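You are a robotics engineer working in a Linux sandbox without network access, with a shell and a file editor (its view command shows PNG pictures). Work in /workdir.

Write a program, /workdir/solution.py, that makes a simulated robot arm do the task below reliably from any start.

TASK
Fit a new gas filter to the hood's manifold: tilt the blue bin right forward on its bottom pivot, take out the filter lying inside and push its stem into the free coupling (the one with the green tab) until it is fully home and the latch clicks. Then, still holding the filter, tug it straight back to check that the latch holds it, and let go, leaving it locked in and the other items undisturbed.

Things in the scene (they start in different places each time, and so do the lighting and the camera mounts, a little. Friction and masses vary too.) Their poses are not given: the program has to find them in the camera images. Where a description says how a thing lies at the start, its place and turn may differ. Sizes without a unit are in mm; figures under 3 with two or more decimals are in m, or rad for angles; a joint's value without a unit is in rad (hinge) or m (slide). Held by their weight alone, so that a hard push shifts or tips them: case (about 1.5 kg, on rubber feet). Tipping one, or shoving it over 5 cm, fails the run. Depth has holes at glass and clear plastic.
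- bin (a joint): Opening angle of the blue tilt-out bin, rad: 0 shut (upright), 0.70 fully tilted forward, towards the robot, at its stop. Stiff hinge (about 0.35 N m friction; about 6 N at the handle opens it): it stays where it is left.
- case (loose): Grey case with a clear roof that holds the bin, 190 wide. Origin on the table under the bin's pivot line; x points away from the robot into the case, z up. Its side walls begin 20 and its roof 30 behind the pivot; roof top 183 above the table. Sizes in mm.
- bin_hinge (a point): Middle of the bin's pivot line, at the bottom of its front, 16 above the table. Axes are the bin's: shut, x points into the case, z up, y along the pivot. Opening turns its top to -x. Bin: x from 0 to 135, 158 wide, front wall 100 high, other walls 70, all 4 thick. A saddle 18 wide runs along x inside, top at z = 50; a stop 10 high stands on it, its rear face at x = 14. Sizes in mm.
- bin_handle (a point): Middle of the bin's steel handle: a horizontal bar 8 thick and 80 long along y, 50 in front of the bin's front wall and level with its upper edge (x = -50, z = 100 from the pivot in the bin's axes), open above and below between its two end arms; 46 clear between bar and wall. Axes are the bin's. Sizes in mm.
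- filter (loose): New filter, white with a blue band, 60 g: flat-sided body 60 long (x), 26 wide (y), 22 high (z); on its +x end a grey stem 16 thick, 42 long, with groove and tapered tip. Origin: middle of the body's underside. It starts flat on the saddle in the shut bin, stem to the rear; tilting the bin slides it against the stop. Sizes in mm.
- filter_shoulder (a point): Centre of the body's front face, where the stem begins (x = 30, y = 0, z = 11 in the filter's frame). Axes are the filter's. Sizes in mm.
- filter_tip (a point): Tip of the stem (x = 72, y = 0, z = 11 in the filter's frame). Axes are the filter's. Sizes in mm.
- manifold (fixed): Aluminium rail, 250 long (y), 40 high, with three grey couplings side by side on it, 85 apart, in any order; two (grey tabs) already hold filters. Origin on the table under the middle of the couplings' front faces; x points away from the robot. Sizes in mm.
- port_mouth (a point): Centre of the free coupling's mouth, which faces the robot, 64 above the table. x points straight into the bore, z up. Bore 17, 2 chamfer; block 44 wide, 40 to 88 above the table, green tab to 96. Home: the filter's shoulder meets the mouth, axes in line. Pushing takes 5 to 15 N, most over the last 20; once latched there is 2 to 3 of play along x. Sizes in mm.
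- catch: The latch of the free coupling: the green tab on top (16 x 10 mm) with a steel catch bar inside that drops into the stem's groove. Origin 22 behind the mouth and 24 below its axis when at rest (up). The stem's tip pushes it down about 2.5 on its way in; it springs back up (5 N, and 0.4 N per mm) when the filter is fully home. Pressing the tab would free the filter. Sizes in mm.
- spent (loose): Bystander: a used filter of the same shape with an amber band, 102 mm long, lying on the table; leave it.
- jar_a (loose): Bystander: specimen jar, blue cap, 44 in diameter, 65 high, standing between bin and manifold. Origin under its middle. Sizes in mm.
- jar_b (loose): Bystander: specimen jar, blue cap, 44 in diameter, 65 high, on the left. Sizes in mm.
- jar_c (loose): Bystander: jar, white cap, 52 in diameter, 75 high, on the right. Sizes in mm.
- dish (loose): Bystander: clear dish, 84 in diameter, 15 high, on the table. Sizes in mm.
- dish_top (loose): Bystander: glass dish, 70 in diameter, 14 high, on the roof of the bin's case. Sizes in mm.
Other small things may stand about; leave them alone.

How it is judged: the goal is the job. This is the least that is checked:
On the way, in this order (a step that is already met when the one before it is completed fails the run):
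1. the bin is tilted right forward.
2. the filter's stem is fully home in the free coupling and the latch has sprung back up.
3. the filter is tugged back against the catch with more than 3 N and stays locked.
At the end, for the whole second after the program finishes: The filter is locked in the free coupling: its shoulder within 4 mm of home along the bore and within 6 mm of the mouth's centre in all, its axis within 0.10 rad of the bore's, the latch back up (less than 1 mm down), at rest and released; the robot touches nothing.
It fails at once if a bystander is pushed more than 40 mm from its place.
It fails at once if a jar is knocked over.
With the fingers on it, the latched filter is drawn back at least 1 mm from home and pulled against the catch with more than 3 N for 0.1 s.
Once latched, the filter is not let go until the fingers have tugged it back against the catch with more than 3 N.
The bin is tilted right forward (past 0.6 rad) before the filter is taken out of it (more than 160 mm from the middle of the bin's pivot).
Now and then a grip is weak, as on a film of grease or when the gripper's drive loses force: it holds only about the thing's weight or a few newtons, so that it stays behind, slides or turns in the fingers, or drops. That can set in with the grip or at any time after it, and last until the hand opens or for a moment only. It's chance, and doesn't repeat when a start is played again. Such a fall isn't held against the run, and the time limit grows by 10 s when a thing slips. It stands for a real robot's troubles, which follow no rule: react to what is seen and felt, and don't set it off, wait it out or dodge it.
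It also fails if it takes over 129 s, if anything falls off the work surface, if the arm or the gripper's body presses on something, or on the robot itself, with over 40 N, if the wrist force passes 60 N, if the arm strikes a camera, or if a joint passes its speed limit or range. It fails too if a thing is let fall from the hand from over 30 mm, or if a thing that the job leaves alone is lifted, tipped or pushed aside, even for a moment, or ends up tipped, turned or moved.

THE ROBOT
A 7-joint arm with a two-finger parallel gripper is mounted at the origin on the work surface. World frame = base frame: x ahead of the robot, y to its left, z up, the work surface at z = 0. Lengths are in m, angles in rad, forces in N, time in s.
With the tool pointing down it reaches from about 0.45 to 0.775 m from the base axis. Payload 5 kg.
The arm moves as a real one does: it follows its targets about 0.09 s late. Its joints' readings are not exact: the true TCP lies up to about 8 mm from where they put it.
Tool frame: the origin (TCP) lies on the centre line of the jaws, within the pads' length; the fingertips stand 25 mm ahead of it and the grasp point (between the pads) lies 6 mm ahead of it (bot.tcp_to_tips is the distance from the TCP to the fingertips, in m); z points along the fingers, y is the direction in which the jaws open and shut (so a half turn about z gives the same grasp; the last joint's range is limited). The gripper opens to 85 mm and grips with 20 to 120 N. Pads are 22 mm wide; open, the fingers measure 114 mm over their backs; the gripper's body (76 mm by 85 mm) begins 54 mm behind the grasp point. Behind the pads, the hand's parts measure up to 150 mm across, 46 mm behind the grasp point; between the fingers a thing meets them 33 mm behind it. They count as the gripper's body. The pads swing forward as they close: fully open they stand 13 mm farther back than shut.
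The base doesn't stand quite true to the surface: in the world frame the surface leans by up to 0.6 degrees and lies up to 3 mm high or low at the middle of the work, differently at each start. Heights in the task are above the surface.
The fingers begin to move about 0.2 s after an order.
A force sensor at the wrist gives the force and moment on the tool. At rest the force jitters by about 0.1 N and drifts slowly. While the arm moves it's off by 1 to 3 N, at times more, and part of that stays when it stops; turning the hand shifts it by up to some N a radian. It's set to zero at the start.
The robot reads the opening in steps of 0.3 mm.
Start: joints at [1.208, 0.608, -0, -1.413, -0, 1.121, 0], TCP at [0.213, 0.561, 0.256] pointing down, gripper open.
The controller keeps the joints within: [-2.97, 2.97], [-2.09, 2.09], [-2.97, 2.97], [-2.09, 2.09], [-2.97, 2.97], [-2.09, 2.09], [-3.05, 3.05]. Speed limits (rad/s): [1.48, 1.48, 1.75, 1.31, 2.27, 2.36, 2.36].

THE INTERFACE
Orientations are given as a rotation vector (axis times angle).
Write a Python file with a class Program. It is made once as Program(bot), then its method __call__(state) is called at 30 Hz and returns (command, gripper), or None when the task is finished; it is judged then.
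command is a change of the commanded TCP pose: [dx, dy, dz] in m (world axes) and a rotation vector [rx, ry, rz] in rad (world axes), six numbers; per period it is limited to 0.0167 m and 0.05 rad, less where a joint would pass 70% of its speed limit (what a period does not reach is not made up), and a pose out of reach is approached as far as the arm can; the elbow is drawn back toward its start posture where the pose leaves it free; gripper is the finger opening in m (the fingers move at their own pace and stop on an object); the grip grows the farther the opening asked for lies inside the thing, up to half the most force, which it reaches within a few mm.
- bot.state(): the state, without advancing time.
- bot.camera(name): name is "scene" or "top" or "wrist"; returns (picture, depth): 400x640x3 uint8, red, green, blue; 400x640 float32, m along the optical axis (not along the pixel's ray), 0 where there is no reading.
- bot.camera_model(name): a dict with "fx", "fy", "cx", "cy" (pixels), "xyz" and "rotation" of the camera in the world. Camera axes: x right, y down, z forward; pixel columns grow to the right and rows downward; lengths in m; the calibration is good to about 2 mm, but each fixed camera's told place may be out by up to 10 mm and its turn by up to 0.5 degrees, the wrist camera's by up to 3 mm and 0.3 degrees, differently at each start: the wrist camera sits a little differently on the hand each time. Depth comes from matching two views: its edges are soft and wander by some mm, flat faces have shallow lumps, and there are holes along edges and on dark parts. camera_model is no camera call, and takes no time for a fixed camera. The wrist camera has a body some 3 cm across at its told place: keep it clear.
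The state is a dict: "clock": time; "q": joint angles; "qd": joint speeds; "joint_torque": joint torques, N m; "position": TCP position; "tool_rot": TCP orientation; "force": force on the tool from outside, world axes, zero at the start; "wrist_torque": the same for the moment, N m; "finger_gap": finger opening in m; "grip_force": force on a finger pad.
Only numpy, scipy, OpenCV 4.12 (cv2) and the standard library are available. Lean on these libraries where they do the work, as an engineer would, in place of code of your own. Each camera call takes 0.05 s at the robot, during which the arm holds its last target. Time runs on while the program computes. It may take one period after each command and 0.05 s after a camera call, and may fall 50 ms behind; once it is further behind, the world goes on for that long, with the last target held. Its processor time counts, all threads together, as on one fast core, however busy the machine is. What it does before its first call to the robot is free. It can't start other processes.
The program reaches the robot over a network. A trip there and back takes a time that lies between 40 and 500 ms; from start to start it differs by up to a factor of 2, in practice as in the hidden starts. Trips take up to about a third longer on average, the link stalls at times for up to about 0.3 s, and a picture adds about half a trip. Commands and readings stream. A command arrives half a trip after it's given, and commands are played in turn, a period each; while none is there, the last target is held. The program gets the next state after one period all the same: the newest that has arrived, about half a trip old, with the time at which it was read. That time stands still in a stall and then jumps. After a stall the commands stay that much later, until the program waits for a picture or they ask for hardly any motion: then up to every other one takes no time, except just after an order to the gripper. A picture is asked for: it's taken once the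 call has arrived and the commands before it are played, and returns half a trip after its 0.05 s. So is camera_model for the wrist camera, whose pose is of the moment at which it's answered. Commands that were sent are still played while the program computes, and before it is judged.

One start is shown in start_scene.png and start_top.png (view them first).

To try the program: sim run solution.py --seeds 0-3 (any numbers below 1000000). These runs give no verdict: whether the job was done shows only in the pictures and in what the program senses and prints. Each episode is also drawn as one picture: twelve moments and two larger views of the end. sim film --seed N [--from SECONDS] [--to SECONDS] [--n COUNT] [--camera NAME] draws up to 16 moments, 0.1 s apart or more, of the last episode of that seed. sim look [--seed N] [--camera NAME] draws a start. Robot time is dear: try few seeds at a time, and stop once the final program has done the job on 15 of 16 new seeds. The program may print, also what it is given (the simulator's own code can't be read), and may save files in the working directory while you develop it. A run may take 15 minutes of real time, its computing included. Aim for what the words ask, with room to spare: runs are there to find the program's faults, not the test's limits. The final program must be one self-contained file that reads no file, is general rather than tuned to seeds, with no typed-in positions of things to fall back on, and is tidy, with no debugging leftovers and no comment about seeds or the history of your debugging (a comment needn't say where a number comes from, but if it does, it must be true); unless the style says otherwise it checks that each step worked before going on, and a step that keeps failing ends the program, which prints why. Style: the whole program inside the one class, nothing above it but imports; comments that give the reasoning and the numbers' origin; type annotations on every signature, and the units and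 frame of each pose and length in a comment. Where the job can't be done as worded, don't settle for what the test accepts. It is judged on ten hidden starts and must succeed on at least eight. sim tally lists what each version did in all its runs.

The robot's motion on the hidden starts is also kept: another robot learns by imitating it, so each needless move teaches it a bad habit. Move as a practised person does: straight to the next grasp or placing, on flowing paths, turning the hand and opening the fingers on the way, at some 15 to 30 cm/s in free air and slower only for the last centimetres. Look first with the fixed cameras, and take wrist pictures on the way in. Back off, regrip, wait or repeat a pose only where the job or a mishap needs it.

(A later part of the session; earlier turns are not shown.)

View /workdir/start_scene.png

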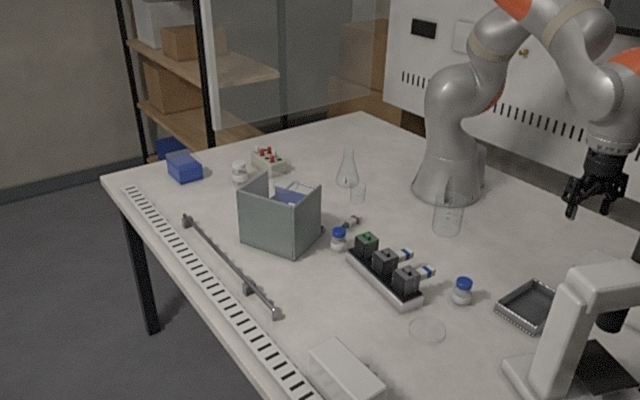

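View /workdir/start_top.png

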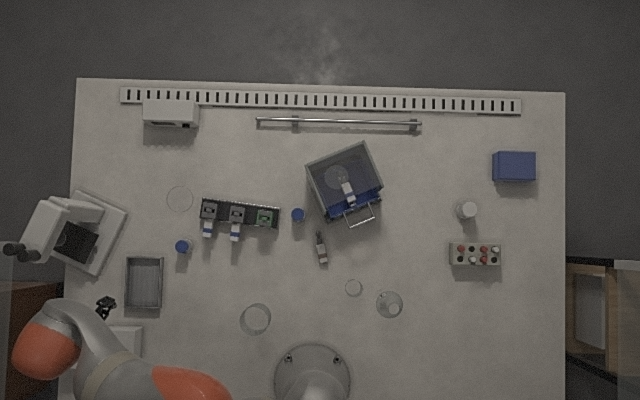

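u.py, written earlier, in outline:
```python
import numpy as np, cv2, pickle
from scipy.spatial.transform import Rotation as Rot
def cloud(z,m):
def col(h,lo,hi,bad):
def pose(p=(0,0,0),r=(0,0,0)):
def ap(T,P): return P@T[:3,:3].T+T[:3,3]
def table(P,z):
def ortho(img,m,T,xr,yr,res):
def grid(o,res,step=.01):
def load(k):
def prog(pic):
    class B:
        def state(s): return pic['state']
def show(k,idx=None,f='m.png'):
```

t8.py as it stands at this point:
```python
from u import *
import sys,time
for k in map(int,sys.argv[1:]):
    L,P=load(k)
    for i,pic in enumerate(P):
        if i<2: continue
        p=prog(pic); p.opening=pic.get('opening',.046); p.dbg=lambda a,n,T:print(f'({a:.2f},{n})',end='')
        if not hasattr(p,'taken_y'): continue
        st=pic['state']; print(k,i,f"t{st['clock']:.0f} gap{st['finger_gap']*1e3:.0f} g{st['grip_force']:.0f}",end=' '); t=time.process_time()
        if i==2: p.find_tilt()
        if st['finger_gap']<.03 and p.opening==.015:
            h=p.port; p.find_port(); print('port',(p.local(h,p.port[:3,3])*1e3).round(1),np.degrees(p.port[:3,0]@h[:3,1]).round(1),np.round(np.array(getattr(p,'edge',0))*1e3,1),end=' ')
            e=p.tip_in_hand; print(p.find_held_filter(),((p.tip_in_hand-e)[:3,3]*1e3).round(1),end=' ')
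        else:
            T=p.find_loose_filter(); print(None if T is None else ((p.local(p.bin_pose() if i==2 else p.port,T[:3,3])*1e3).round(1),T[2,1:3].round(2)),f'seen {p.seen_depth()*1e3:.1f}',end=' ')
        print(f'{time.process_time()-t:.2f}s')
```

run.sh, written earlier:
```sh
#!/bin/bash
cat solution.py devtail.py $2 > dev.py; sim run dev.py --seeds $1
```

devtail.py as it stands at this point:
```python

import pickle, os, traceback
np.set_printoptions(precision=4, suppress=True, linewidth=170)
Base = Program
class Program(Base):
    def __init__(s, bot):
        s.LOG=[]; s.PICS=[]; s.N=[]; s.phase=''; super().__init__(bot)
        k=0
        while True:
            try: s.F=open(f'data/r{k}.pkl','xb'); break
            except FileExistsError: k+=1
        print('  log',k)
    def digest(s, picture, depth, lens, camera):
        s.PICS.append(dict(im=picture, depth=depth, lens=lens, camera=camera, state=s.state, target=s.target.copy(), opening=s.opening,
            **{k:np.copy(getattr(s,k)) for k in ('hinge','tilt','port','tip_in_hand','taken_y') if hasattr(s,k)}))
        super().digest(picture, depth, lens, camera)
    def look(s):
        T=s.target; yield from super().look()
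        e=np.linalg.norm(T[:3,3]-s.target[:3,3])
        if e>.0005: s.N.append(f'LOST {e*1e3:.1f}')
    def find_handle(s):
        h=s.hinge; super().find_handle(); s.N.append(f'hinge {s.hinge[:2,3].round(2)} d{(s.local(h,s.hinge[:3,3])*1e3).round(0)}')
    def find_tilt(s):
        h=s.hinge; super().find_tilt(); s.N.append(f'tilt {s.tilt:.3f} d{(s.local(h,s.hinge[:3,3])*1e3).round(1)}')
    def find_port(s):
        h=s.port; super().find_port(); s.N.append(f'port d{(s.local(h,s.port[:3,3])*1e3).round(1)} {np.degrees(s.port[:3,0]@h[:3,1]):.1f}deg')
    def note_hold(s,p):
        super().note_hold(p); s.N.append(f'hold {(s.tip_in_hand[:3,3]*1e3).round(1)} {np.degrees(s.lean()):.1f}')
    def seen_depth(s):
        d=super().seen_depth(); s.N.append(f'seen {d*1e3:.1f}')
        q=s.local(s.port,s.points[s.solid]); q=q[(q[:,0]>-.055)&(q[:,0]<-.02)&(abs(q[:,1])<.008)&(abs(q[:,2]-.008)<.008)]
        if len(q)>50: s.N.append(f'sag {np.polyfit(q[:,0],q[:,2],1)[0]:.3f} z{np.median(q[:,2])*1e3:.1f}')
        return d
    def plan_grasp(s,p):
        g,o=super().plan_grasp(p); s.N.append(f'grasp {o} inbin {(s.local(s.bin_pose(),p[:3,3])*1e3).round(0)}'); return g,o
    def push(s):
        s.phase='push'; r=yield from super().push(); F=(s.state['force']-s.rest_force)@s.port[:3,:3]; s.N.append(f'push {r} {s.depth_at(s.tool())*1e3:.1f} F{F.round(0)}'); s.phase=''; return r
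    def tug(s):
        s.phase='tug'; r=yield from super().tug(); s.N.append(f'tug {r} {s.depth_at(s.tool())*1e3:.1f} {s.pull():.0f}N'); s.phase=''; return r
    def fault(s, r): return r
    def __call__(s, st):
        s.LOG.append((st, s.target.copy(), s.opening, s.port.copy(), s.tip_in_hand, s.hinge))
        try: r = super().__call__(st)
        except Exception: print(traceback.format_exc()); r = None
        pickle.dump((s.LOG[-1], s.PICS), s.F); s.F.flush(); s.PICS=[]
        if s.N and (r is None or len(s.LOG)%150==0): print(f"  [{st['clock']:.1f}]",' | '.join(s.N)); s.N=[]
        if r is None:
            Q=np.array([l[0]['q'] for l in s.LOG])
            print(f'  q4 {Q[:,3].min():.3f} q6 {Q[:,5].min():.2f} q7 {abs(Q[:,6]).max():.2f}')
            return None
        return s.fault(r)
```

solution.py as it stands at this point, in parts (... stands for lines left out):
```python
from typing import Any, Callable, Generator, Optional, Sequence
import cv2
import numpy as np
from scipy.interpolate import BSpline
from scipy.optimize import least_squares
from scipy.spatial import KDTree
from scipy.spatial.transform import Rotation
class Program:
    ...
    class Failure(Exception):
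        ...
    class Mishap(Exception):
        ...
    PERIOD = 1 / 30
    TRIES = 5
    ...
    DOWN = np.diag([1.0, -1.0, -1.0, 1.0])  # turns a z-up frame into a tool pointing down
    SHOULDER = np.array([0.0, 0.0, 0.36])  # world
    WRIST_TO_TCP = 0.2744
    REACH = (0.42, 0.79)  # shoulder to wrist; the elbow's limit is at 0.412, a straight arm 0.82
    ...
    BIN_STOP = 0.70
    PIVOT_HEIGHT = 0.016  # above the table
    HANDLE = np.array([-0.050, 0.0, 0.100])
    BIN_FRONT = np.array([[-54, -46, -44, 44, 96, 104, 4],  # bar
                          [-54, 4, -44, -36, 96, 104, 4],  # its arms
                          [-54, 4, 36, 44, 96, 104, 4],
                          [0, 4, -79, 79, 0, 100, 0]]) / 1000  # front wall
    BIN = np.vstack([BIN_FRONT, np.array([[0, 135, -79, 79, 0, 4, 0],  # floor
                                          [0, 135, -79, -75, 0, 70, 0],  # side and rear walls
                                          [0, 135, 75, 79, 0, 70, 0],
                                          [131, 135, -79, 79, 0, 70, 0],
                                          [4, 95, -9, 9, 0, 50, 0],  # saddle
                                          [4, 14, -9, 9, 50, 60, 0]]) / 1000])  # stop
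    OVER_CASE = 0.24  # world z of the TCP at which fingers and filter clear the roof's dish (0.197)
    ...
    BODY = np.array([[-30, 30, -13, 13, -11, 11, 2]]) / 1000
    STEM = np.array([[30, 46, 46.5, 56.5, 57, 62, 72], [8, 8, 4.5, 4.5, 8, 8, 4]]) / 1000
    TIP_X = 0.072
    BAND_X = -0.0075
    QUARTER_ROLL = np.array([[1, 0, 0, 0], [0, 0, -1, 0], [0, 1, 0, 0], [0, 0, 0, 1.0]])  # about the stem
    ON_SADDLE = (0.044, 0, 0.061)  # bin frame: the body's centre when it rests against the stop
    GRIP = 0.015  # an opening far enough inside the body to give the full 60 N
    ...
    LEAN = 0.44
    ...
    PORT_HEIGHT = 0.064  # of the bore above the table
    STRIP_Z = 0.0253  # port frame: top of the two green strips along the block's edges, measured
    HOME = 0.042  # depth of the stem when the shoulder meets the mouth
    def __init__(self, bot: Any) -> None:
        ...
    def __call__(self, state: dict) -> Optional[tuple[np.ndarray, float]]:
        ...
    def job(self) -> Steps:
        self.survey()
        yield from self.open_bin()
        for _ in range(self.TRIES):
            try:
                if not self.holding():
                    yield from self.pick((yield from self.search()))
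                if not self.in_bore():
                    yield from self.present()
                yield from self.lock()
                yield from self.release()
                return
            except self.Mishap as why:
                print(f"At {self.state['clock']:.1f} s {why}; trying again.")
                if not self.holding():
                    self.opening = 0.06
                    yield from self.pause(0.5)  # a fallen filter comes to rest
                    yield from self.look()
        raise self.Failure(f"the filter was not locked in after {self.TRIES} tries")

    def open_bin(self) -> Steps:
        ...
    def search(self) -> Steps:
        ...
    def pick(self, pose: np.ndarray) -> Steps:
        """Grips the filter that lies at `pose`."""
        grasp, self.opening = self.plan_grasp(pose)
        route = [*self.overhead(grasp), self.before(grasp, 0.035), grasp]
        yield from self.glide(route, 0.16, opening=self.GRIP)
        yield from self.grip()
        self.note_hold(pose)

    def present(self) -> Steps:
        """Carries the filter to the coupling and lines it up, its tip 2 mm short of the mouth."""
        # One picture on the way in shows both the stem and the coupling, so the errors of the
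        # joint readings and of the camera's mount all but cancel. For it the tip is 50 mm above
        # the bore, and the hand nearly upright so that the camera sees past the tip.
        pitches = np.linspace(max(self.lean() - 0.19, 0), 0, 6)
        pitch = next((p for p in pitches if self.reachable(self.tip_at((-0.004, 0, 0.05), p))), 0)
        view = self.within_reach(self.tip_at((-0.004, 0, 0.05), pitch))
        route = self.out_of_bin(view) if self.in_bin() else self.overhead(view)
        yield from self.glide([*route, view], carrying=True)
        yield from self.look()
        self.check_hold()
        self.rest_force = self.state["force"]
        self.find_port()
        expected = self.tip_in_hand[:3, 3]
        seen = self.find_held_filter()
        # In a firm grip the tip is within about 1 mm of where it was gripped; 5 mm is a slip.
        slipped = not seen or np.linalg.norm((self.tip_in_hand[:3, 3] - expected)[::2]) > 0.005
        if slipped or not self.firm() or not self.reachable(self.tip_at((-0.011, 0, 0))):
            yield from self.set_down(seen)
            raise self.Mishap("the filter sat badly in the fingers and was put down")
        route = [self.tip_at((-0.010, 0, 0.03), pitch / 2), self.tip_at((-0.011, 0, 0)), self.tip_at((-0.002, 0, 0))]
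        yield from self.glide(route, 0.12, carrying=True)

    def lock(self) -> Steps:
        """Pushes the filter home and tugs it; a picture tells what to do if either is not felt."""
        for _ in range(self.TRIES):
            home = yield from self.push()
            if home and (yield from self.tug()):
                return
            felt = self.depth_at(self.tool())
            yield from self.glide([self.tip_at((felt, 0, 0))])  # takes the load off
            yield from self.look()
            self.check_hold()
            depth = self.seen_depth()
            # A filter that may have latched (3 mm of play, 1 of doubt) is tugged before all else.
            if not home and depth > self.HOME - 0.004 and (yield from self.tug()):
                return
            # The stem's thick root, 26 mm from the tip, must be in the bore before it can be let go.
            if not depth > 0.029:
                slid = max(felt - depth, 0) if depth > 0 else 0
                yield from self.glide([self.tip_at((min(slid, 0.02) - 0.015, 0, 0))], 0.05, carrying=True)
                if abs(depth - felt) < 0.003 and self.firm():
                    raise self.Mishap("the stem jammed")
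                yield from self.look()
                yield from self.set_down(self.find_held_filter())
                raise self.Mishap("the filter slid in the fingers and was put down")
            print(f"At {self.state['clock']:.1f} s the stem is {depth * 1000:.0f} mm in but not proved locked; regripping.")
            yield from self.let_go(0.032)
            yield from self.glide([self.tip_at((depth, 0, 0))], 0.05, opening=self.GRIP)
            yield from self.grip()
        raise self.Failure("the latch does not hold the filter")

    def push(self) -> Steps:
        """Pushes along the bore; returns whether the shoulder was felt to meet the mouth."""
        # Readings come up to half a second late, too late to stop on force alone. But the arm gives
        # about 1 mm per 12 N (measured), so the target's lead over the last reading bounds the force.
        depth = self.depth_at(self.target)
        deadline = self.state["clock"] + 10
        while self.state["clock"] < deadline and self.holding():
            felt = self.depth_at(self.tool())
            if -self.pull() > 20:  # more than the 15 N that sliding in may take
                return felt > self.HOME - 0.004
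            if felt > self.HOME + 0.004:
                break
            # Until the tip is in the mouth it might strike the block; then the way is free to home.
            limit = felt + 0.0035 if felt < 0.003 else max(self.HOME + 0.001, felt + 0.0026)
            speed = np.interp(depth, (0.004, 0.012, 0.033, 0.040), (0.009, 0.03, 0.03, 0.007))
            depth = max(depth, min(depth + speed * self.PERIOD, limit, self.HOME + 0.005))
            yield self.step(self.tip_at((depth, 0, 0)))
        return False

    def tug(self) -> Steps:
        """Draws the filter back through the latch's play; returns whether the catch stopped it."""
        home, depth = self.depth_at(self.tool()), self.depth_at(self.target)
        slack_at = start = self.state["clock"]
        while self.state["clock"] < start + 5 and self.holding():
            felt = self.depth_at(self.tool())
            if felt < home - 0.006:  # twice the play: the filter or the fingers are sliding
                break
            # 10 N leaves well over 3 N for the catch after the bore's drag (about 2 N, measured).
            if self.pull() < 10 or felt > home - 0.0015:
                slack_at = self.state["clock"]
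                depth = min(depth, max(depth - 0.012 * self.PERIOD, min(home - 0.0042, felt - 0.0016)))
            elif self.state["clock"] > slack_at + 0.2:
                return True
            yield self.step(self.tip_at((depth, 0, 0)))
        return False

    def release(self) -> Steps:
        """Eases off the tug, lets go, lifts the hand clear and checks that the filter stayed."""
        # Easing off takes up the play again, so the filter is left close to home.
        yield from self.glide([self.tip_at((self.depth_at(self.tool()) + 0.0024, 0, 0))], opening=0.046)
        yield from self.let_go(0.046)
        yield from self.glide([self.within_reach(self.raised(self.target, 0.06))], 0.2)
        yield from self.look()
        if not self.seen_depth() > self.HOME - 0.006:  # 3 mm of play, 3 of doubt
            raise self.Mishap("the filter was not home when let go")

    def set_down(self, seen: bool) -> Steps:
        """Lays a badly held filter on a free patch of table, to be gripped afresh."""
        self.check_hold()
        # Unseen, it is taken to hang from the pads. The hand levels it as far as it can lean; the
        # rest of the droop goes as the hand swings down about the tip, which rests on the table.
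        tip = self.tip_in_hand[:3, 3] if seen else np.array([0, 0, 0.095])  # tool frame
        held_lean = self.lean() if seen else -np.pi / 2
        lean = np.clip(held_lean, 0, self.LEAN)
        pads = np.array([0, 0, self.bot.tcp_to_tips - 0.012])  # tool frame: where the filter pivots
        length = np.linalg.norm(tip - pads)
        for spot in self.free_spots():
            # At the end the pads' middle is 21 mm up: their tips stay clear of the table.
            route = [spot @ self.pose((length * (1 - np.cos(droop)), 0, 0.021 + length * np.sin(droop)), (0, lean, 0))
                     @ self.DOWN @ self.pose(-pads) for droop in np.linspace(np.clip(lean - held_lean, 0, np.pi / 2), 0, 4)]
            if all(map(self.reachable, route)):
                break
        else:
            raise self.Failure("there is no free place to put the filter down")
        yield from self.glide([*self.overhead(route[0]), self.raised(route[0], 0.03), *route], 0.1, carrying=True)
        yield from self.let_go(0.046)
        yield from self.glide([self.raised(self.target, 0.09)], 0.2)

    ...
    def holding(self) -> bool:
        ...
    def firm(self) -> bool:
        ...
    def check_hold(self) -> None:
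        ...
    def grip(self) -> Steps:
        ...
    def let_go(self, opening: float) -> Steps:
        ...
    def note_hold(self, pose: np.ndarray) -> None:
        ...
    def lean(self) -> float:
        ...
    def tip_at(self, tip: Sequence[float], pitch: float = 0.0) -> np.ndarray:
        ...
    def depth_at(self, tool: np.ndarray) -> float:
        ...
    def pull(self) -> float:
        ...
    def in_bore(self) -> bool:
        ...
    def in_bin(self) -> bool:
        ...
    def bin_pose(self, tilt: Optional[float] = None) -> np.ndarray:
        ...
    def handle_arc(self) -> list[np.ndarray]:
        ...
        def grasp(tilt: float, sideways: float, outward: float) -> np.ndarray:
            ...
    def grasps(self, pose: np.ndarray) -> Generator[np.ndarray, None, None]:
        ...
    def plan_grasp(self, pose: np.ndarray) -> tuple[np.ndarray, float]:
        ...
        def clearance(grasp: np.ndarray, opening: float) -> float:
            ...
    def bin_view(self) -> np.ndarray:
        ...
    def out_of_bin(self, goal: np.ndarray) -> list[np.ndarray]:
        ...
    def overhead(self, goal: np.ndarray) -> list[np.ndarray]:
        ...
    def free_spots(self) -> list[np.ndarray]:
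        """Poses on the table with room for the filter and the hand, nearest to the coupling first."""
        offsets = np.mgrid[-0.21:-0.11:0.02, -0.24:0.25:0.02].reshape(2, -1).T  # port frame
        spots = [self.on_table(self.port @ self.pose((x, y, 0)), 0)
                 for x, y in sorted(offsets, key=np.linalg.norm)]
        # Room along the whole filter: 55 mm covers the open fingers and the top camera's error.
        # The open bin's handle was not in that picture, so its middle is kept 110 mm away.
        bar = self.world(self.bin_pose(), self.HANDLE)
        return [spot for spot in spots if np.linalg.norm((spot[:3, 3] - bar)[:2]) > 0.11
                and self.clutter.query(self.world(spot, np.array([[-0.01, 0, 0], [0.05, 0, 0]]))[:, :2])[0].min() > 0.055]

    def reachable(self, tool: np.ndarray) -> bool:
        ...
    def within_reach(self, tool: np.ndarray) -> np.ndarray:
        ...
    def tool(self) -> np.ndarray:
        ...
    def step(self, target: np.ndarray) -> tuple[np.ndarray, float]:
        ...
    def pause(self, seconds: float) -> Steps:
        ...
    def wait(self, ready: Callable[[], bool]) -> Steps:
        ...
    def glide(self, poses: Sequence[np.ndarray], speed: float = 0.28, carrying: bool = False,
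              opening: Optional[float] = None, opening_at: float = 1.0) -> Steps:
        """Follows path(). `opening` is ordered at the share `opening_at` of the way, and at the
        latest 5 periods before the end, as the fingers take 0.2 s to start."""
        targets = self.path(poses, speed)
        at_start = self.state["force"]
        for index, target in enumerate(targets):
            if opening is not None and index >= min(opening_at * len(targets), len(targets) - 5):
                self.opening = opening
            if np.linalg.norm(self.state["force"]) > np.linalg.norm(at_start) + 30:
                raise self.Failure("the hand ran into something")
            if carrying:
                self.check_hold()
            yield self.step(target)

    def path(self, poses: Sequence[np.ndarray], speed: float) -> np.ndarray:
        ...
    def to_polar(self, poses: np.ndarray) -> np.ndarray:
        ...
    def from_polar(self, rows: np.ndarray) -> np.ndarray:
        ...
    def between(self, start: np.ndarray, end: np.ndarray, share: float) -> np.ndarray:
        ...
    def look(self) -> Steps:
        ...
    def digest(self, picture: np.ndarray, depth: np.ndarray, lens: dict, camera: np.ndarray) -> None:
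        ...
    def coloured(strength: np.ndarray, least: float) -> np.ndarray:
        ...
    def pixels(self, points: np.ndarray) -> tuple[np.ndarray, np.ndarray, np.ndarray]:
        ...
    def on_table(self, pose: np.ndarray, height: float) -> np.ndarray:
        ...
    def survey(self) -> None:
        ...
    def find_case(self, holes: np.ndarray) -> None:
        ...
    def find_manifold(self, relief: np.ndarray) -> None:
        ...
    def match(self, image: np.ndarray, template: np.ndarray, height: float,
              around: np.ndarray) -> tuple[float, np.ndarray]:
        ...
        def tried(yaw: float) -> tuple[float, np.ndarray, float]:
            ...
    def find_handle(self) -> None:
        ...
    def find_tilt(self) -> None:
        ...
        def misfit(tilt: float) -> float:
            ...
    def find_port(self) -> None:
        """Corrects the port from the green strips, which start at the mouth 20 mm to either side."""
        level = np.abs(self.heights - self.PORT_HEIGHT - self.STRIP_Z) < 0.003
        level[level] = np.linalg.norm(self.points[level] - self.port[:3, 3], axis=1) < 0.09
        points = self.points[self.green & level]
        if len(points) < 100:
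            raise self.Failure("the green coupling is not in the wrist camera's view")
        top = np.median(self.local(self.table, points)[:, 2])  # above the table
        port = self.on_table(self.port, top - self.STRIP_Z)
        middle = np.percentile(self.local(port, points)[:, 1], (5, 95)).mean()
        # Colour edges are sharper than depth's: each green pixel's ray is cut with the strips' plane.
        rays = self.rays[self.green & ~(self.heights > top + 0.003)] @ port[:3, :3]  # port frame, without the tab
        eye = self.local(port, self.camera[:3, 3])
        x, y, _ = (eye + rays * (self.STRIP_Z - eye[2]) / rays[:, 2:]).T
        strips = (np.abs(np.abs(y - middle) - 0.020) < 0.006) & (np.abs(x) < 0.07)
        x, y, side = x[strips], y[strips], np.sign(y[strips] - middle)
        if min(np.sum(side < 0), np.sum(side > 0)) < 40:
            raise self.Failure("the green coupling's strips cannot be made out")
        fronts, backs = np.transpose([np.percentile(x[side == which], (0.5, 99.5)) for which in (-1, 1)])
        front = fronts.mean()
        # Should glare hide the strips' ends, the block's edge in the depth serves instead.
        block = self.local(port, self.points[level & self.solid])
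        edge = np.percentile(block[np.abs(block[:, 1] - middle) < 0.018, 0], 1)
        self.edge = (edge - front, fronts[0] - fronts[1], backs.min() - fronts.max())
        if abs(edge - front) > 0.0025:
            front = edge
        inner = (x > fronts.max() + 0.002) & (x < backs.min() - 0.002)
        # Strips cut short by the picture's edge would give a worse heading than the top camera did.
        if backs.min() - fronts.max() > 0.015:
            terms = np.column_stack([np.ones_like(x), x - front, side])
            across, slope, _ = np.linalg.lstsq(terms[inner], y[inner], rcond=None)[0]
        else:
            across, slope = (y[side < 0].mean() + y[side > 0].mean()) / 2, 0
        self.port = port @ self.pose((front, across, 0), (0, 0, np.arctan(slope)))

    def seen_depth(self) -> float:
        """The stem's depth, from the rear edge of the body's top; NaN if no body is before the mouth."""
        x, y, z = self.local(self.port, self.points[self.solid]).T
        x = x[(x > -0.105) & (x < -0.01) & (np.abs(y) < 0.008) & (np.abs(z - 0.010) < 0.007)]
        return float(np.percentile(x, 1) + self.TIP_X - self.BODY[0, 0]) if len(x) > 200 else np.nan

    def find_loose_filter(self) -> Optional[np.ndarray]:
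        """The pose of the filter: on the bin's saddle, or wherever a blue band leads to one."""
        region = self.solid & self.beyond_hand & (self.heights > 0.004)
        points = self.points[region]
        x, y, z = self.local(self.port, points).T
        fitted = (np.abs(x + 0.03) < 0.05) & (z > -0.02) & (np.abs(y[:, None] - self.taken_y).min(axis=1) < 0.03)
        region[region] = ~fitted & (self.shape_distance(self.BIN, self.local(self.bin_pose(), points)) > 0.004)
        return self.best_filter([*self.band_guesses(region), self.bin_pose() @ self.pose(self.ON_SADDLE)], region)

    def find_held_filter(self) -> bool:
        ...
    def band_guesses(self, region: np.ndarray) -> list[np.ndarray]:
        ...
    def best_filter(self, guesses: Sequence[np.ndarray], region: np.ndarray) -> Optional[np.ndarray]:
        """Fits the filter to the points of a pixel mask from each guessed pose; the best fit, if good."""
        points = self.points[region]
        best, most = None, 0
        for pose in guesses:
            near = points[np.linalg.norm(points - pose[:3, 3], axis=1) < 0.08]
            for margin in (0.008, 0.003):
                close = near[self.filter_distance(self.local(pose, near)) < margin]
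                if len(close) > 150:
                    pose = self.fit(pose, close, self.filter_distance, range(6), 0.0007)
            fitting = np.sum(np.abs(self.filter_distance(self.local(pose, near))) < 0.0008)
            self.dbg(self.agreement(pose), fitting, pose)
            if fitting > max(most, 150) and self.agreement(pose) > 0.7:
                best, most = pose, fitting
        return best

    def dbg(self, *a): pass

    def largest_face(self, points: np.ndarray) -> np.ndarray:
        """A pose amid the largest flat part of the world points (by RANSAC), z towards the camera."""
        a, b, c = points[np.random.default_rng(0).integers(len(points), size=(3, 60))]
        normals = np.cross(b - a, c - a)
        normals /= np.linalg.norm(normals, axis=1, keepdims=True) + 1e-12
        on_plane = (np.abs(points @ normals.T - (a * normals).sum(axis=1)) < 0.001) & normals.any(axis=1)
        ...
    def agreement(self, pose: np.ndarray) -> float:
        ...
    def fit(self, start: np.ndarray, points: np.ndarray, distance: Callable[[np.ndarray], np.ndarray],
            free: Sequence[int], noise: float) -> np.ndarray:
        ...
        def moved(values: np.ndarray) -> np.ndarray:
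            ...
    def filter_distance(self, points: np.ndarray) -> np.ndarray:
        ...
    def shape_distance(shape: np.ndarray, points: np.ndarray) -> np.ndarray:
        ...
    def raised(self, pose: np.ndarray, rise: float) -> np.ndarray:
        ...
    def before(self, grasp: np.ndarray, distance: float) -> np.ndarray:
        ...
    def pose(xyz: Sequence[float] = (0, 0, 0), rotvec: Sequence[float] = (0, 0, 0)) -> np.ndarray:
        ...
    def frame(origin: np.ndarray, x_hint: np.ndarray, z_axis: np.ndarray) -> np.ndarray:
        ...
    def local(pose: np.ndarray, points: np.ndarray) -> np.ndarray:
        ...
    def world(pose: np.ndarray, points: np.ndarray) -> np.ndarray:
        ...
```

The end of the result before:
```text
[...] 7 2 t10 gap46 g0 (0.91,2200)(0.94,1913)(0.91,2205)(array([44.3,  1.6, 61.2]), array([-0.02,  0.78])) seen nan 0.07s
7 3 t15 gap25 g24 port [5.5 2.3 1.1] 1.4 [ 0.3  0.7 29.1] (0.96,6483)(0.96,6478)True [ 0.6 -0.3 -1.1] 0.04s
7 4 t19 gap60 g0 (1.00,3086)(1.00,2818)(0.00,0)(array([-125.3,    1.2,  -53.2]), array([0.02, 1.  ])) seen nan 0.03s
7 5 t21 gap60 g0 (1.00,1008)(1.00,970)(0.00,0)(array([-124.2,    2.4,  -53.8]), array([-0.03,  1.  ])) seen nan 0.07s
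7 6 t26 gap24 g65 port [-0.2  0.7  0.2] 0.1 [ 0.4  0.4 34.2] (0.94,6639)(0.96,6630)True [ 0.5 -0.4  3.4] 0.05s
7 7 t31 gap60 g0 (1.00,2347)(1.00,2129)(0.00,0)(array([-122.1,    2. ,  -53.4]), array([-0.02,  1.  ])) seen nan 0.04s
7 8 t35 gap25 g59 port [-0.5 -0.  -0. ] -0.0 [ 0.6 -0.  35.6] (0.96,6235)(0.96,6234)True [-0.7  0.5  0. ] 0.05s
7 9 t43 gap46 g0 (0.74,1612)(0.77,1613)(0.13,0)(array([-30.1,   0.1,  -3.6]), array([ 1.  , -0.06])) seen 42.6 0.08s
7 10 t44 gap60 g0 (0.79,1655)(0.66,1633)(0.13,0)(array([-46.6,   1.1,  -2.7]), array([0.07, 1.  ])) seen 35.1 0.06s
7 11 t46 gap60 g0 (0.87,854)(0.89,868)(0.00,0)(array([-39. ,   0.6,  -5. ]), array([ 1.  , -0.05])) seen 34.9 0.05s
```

```bash
cd /workdir; python3 -c "
from u import *
for k in (6,7):
    L,P=load(k); last=None
    for l in L:
        st=l[0]; cur=(round(l[2]*1e3),round(st['finger_gap']*500)*2,round(st['grip_force']/5)*5)
        if cur!=last and l[2]==.015: print(f\"{st['clock']:.2f}:gap{st['finger_gap']*1e3:.1f} g{st['grip_force']:.0f} z{st['position'][2]:.3f}\",end='; ')
        last=cur
    print('\n')
"
```

View /workdir/pics/film_23_4.png

```text
11.58:gap45.9 g0 z0.152; 12.08:gap43.5 g0 z0.102; 12.09:gap42.5 g0 z0.102; 12.12:gap38.9 g0 z0.102; 12.18:gap30.1 g0 z0.102; 12.22:gap24.5 g59 z0.102; 21.20:gap45.9 g0 z0.066; 21.62:gap44.6 g0 z0.025; 21.67:gap38.9 g0 z0.025; 21.70:gap33.8 g0 z0.025; 21.73:gap29.1 g0 z0.025; 21.77:gap24.5 g58 z0.025; 29.64:gap45.9 g0 z0.068; 30.10:gap42.5 g0 z0.025; 30.14:gap36.5 g0 z0.025; 30.20:gap27.8 g0 z0.025; 30.23:gap24.5 g59 z0.025; 30.49:gap25.5 g23 z0.025; 30.52:gap25.8 g8 z0.025; 30.57:gap25.8 g4 z0.025; 30.79:gap25.8 g2 z0.037; 30.83:gap24.5 g0 z0.044; 30.87:gap19.1 g0 z0.051; 30.89:gap15.7 g0 z0.056; 33.07:gap45.9 g0 z0.068; 33.50:gap44.6 g0 z0.026; 33.53:gap40.2 g0 z0.026; 33.57:gap35.2 g0 z0.025; 33.60:gap30.1 g0 z0.025; 33.62:gap26.5 g1 z0.025; 33.69:gap24.5 g59 z0.026; 41.48:gap45.9 g0 z0.075; 41.97:gap44.6 g0 z0.025; 42.00:gap40.2 g0 z0.025; 42.05:gap32.8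 g0 z0.025; 42.08:gap27.8 g1 z0.025; 42.12:gap24.5 g59 z0.025; 

11.14:gap45.9 g0 z0.164; 11.72:gap43.5 g0 z0.103; 11.76:gap38.9 g0 z0.103; 11.80:gap32.8 g0 z0.103; 11.83:gap27.8 g0 z0.103; 11.87:gap24.8 g59 z0.103; 12.10:gap24.8 g54 z0.103; 12.13:gap25.5 g30 z0.103; 12.16:gap25.5 g26 z0.103; 23.33:gap45.9 g0 z0.092; 23.93:gap42.5 g0 z0.027; 23.95:gap38.9 g0 z0.027; 23.98:gap33.8 g0 z0.027; 24.02:gap27.8 g0 z0.027; 24.06:gap24.8 g58 z0.027; 24.26:gap24.8 g63 z0.027; 24.30:gap25.1 g46 z0.027; 24.33:gap25.8 g11 z0.027; 24.40:gap25.8 g7 z0.027; 24.68:gap24.5 g65 z0.034; 32.48:gap45.9 g0 z0.092; 33.08:gap41.2 g0 z0.028; 33.12:gap36.5 g0 z0.028; 33.15:gap31.5 g0 z0.028; 33.18:gap26.5 g1 z0.028; 33.22:gap24.8 g59 z0.028; 48.23:gap45.9 g0 z0.137; 48.87:gap33.8 g0 z0.075; 48.88:gap31.5 g0 z0.075; 48.92:gap26.5 g2 z0.075; 48.94:gap24.8 g61 z0.076;
```

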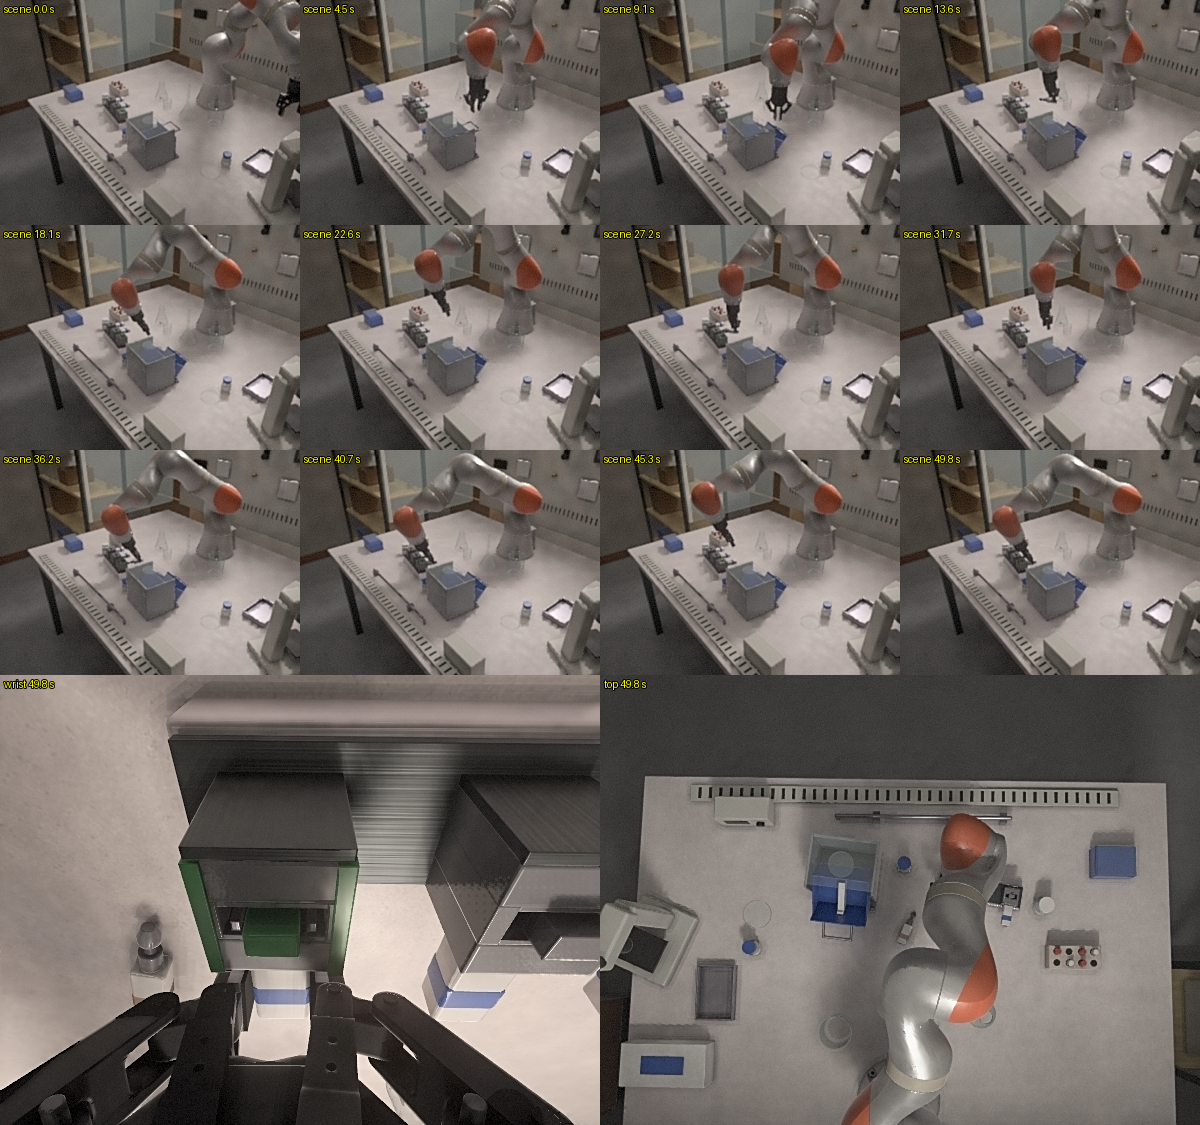

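```bash
cd /workdir; python3 - <<'E'
s=open('solution.py').read()
def rep(a,b):
    global s
    assert s.count(a)==1,a
    s=s.replace(a,b)
def between(a,b,new):
    global s
    i=s.index(a); j=s.index(b,i); s=s[:i]+new+s[j:]
rep("TRIES = 5","TRIES = 7  # a fresh try takes about 12 s of the 129")
rep('''                if not self.holding():
                    yield from self.pick((yield from self.search()))
                if not self.in_bore():
                    yield from self.present()
''','''                loose = not self.holding()
                if loose:
                    yield from self.pick((yield from self.search()))
                if not self.in_bore():
                    yield from self.present(just_picked=loose)
''')
rep("def present(self) -> Steps:","def present(self, just_picked: bool) -> Steps:")
rep('''        yield from self.glide([*route, view], carrying=True)
''','''        start = self.target

        def weak_at_once() -> bool:
            return just_picked and not self.firm() and np.linalg.norm(self.target[:3, 3] - start[:3, 3]) < 0.06

        if not (yield from self.glide([*route, view], carrying=True, until=weak_at_once)):
            # Put back rather than carried over other things; 12 mm high, as it may have slid that far.
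            yield from self.glide([self.raised(start, 0.012)], 0.1)
            yield from self.let_go(0.035)
            yield from self.glide([self.within_reach(self.before(start, 0.07))], 0.16)
            raise self.Mishap("the grip went weak and the filter was put back")
''')
between("    def lock(self)","    def release(self)",'''    def lock(self) -> Steps:
        """Pushes the filter home and tugs it; a picture tells what to do if either is not felt."""
        for _ in range(self.TRIES):
            if (yield from self.push()) and (yield from self.tug(0)):
                return
            depth = yield from self.inspect()
            # A filter that may have latched (3 mm of play, 2 of doubt) is tugged before all else.
            if depth > self.HOME - 0.005:
                if (yield from self.tug(max(self.HOME - depth, 0))):
                    return
                depth = yield from self.inspect()
            # The stem's thick root, 26 mm from the tip, must be in the bore before it can be let go.
            if not depth > 0.029:
                yield from self.withdraw(depth)
            print(f"At {self.state['clock']:.1f} s the stem is {depth * 1000:.0f} mm in, not proved locked; regripping.")
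            yield from self.let_go(0.032)
            yield from self.glide([self.tip_at((depth, 0, 0))], 0.05, opening=self.GRIP)
            yield from self.grip()
        raise self.Failure("the latch does not hold the filter")

    def push(self) -> Steps:
        """Pushes along the bore; returns whether the shoulder was felt to meet the mouth."""
        # Readings come up to half a second late, too late to stop on force alone. But the arm gives
        # about 1 mm per 12 N (measured), so the target's lead over the last reading bounds the force.
        depth = self.depth_at(self.target)
        # How far the way is free once the tip is in the mouth; less is known after a regrip in the bore.
        free = self.HOME + 0.001 if depth < 0 else self.HOME - 0.004
        deadline = self.state["clock"] + 10
        while self.state["clock"] < deadline and self.holding():
            felt = self.depth_at(self.tool())
            if -self.pull() > 20:  # more than the 15 N that sliding in may take
                return felt > self.HOME - 0.004
            if felt > self.HOME + 0.004:
                break
            limit = felt + 0.0035 if felt < 0.003 else max(free, felt + 0.0026)
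            speed = np.interp(depth, (0.004, 0.012, 0.033, 0.040), (0.009, 0.03, 0.03, 0.007))
            depth = max(depth, min(depth + speed * self.PERIOD, limit, self.HOME + 0.005))
            yield self.step(self.tip_at((depth, 0, 0)))
        return False

    def tug(self, out: float) -> Steps:
        """Draws back the filter, now `out` short of home; returns whether the catch stopped it."""
        home, depth = self.depth_at(self.tool()) + out, self.depth_at(self.target)
        slack_at = start = self.state["clock"]
        while self.state["clock"] < start + 5 and self.holding():
            felt = self.depth_at(self.tool())
            if felt < home - 0.006:  # twice the play: the filter or the fingers are sliding
                break
            # 10 N leaves well over 3 N for the catch after the bore's drag (about 2 N, measured);
            # before the play is taken up, only more than any drag (15 N) counts.
            if self.pull() < (10 if felt < home - 0.0015 else 16):
                slack_at = self.state["clock"]
                # The target goes 4.2 mm back (the play and some 12 N), then leads by 1.8 mm at most.
                depth = min(depth, max(depth - 0.012 * self.PERIOD, min(home - 0.0042, felt - 0.0018)))
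            elif self.state["clock"] > slack_at + 0.2:
                return True
            yield self.step(self.tip_at((depth, 0, 0)))
        return False

    def inspect(self) -> Steps:
        """Takes the load off the filter and returns its stem's depth as seen, or NaN."""
        self.check_hold()
        yield from self.glide([self.tip_at((self.depth_at(self.tool()), 0, 0))])
        yield from self.look()
        return self.seen_depth()

    def withdraw(self, depth: float) -> Steps:
        """Draws a stem that stuck at `depth` (NaN if unseen) 15 mm clear of the mouth; ends the try."""
        slid = self.depth_at(self.target) - depth
        yield from self.glide([self.tip_at((np.clip(np.nan_to_num(slid), 0, 0.02) - 0.015, 0, 0))], 0.05, carrying=True)
        if abs(slid) < 0.003 and self.firm():
            raise self.Mishap("the stem jammed")
        yield from self.look()
        yield from self.set_down(self.find_held_filter())
        raise self.Mishap("the filter slid in the fingers and was put down")

''')
rep('''        for spot in self.free_spots():
            # At the end the pads' middle is 21 mm up: their tips stay clear of the table.
            route = [spot @ self.pose((length * (1 - np.cos(droop)), 0, 0.021 + length * np.sin(droop)), (0, lean, 0))
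''','''        # The pads' height at the end: the body (up to 13 mm below its axis) is then 4 mm off the
        # table, and the fingertips clear. Unseen, 35 mm suits any hold and is a fall of 25 at most.
        height = max(self.local(self.tip_in_hand, pads)[2] + 0.017, 0.021) if seen else 0.035
        for spot in self.free_spots():
            route = [spot @ self.pose((length * (1 - np.cos(droop)), 0, height + length * np.sin(droop)), (0, lean, 0))
''')
rep("np.mgrid[-0.21:-0.11:0.02,","np.mgrid[-0.23:-0.12:0.02,")
rep('''              opening: Optional[float] = None, opening_at: float = 1.0) -> Steps:
        """Follows path(). `opening` is ordered at the share `opening_at` of the way, and at the
        latest 5 periods before the end, as the fingers take 0.2 s to start."""''','''              until: Optional[Callable[[], bool]] = None,
              opening: Optional[float] = None, opening_at: float = 1.0) -> Steps:
        """Follows path(); returns False if `until` cut it short. `opening` is ordered at the share
        `opening_at` of the way, at the latest 5 periods before the end: the fingers take 0.2 s to start."""''')
rep('''                self.check_hold()
            yield self.step(target)
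''','''                self.check_hold()
            if until and until():
                return False
            yield self.step(target)
        return True
''')
between("    def seen_depth(self)","    def find_loose_filter",'''    def seen_depth(self) -> float:
        """The stem's depth, from the band on the body's top; NaN if no body is before the mouth."""
        x, y, z = self.local(self.port, self.points[self.solid]).T
        top = (x > -0.105) & (x < -0.01) & (np.abs(y) < 0.008) & (np.abs(z - 0.010) < 0.008)
        band = top & self.blue[self.solid]
        if band.sum() > 40:
            return float(np.percentile(x[band], (5, 95)).mean() + self.TIP_X - self.BAND_X)
        # If glare hides the band, the rear edge serves; its depth ends about 3 mm early (measured).
        return float(np.percentile(x[top], 1) + self.TIP_X - self.BODY[0, 0] - 0.003) if top.sum() > 200 else np.nan

''')
rep('''        points = self.points[region]
        best, most = None, 0
        for pose in guesses:
            near = points[np.linalg.norm(points - pose[:3, 3], axis=1) < 0.08]
''','''        points, blue = self.points[region], self.points[region & self.blue]
        best, most = None, 0
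        for pose in guesses:
            near = points[np.linalg.norm(points - pose[:3, 3], axis=1) < 0.08]
''')
rep('''            self.dbg(self.agreement(pose), fitting, pose)
''','''            # Along the axis the band, if all of its 14 mm shows, tells more than the depth does.
            band = self.local(pose, blue)
            band = band[(np.abs(band[:, 0] - self.BAND_X) < 0.02) & (np.abs(band[:, 1:]) < 0.015).all(axis=1)
                        & (np.abs(band[:, 1:]).min(axis=1) < 0.008), 0]
            if len(band) > 40 and 0.008 < np.ptp(ends := np.percentile(band, (5, 95))) < 0.016:
                pose = pose @ self.pose((ends.mean() - self.BAND_X, 0, 0))
''')
rep('''    def dbg(self, *a): pass

''','')
rep('''        self.edge = (edge - front, fronts[0] - fronts[1], backs.min() - fronts.max())
''','')
rep("if abs(edge - front) > 0.0025:","if abs(edge - front) > 0.003:")
open('solution.py','w').write(s)
s=open('devtail.py').read()
rep("def tug(s):","def tug(s,o):"); rep("super().tug()","super().tug(o)")
open('devtail.py','w').write(s)
E
OMP_NUM_THREADS=1 python3 t8.py 2 3 4 5 7 | cut -c1-170; ./run.sh 3-4 | grep -v picture;  ./run.sh 6-7 | grep -v picture
```

```text
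2 2 t11 gap46 g0 (array([43.7,  3.5, 60.7]), array([-0.01,  0.79])) seen nan 0.07s
2 3 t15 gap25 g59 port [ 2.   0.3 -3.6] 2.2 0.0 True [-0.4 -0.5  0.2] 0.04s
2 4 t23 gap46 g0 (array([-33.6,   2.4,  -2.7]), array([-0.04,  1.  ])) seen 37.6 0.11s
3 2 t10 gap46 g0 (array([43.9,  3.4, 60.9]), array([-0.03,  0.78])) seen nan 0.06s
3 3 t14 gap24 g59 port [-4.5  6.4 -0.2] 1.0 0.0 True [-0.3 -0.3  0.3] 0.04s
3 4 t23 gap46 g0 (array([-33.4,  -0.3,  -2. ]), array([-0.01,  1.  ])) seen 37.9 0.06s
4 2 t10 gap46 g0 (array([43.7, -3.3, 61.1]), array([-0.  ,  0.77])) seen nan 0.08s
4 3 t15 gap24 g59 port [-4.8 -0.2 -1.8] 0.9 0.0 True [ 0.2 -1.6 -0. ] 0.05s
4 4 t22 gap46 g0 (array([-32.3,  -1.1,  -1.1]), array([0.04, 1.  ])) seen 39.4 0.08s
5 2 t10 gap46 g0 (array([44.1, -0.6, 61.1]), array([-0.01,  0.77])) seen nan 0.06s
5 3 t14 gap24 g59 port [1.4 4.6 1.4] 0.6 0.0 True [-0.7 -0.2 -0.1] 0.04s
5 4 t23 gap46 g0 (array([-31. ,   1.2,  -1.1]), array([-0.03,  1.  ])) seen 40.5 0.10s
7 2 t10 gap46 g0 (array([43.7,  1.6, 61.2]), array([-0.02,  0.78])) seen nan 0.07s
7 3 t15 gap25 g24 port [5.5 2.3 1.1] 1.4 0.0 True [ 0.2 -0.3 -1. ] 0.04s
7 4 t19 gap60 g0 (array([-126. ,    1.2,  -53.2]), array([0.02, 1.  ])) seen nan 0.04s
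7 5 t21 gap60 g0 (array([-124.7,    2.4,  -53.8]), array([-0.03,  1.  ])) seen nan 0.05s
7 6 t26 gap24 g65 port [-0.2  0.7  0.2] 0.1 0.0 True [ 0.1 -0.4  3.5] 0.05s
7 7 t31 gap60 g0 (array([-123. ,    2. ,  -53.4]), array([-0.02,  1.  ])) seen nan 0.04s
7 8 t35 gap25 g59 port [-0.5 -0.  -0. ] -0.0 0.0 True [-0.8  0.5  0. ] 0.05s
7 9 t43 gap46 g0 (array([-33.4,   0.1,  -3.8]), array([ 1.  , -0.06])) seen 37.9 0.06s
7 10 t44 gap60 g0 (array([-42.5,   0.6,  -2.5]), array([0.07, 1.  ])) seen 29.2 0.07s
7 11 t46 gap60 g0 (array([-40.6,   0.6,  -5.1]), array([ 1.  , -0.05])) seen 30.8 0.06s
seed 3: ran (23.83 s, 0.38 s of it while the program computed)
  peaks (forces smoothed over 0.04 s; joint_speed as a share of its limit): {'wrist_N': 27.83, 'joint_speed': 0.53}
  printed:
      log 8
      [6.1] hinge [ 0.51 -0.13] d[ -0.  14. -10.]
      [11.6] tilt 0.702 d[0.6 0.2 1. ] | grasp 0.046 inbin [44. -3. 61.]
      [17.1] hold [ 71.4   0.  -12.2] 25.2 | port d[-4.5  0.6 -0.5] -0.3deg | hold [ 71.3  -0.1 -12.3] 25.2
    Done: the filter is locked in and has held a tug.
      [22.0] push True 42.7 F[-21.  -0.   4.] | tug True 39.3 14N | seen 41.0 | sag 0.035 z9.6
      q4 -2.029 q6 0.35 q7 2.04
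seed 4: stopped at 17.95 s: the force at the wrist passed 60 N (17.95 s, 0.42 s of it while the program computed)
  peaks (forces smoothed over 0.04 s; joint_speed as a share of its limit): {'wrist_N': 69.47, 'joint_speed': 0.7}
  printed:
      log 9
      [6.5] hinge [0.56 0.18] d[ 0.  4. -4.]
      [12.2] tilt 0.699 d[ 1.7 -0.5  0.9] | grasp 0.046 inbin [44.  1. 61.] | hold [ 71.4  -0.  -12.2] 25.2
    At 14.2 s the grip went weak and the filter was put back; trying again.
2 run
seed 6: ran (25.11 s, 0.36 s of it while the program computed)
  peaks (forces smoothed over 0.04 s; joint_speed as a share of its limit): {'wrist_N': 31.66, 'joint_speed': 0.55}
  printed:
      log 10
      [6.5] hinge [0.44 0.24] d[-2.  8. -2.]
      [12.2] tilt 0.702 d[-0.1 -0.7  1.1] | grasp 0.046 inbin [44.  2. 61.] | hold [ 71.4   0.  -12.2] 25.2
      [17.9] port d[2.4 4.8 0.8] -0.2deg | hold [ 70.9  -0.4 -12.2] 25.4
      [22.9] push True 42.4 F[-24.   1.   4.] | tug True 39.0 11N
    Done: the filter is locked in and has held a tug.
      [23.2] seen 40.7 | sag 0.043 z8.9
      q4 -2.056 q6 0.32 q7 1.12
seed 7: ran (25.34 s, 0.35 s of it while the program computed)
  peaks (forces smoothed over 0.04 s; joint_speed as a share of its limit): {'wrist_N': 30.95, 'joint_speed': 0.54}
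  printed:
      log 11
      [6.3] hinge [ 0.47 -0.2 ] d[-7.  6.  1.]
      [11.9] tilt 0.700 d[-0.6  1.   0.9] | grasp 0.046 inbin [43. -3. 61.]
      [17.5] hold [ 71.4   0.  -12.2] 25.2 | port d[-2.4 -1.3 -0.2] 2.5deg | hold [ 71.9  -0.8 -13.2] 25.6
      [22.5] push True 42.4 F[-21.  -4.   8.] | tug True 38.8 17N
    Done: the filter is locked in and has held a tug.
      [23.4] seen 40.5 | sag 0.044 z9.2
      q4 -2.064 q6 0.32 q7 1.87
2 run
```

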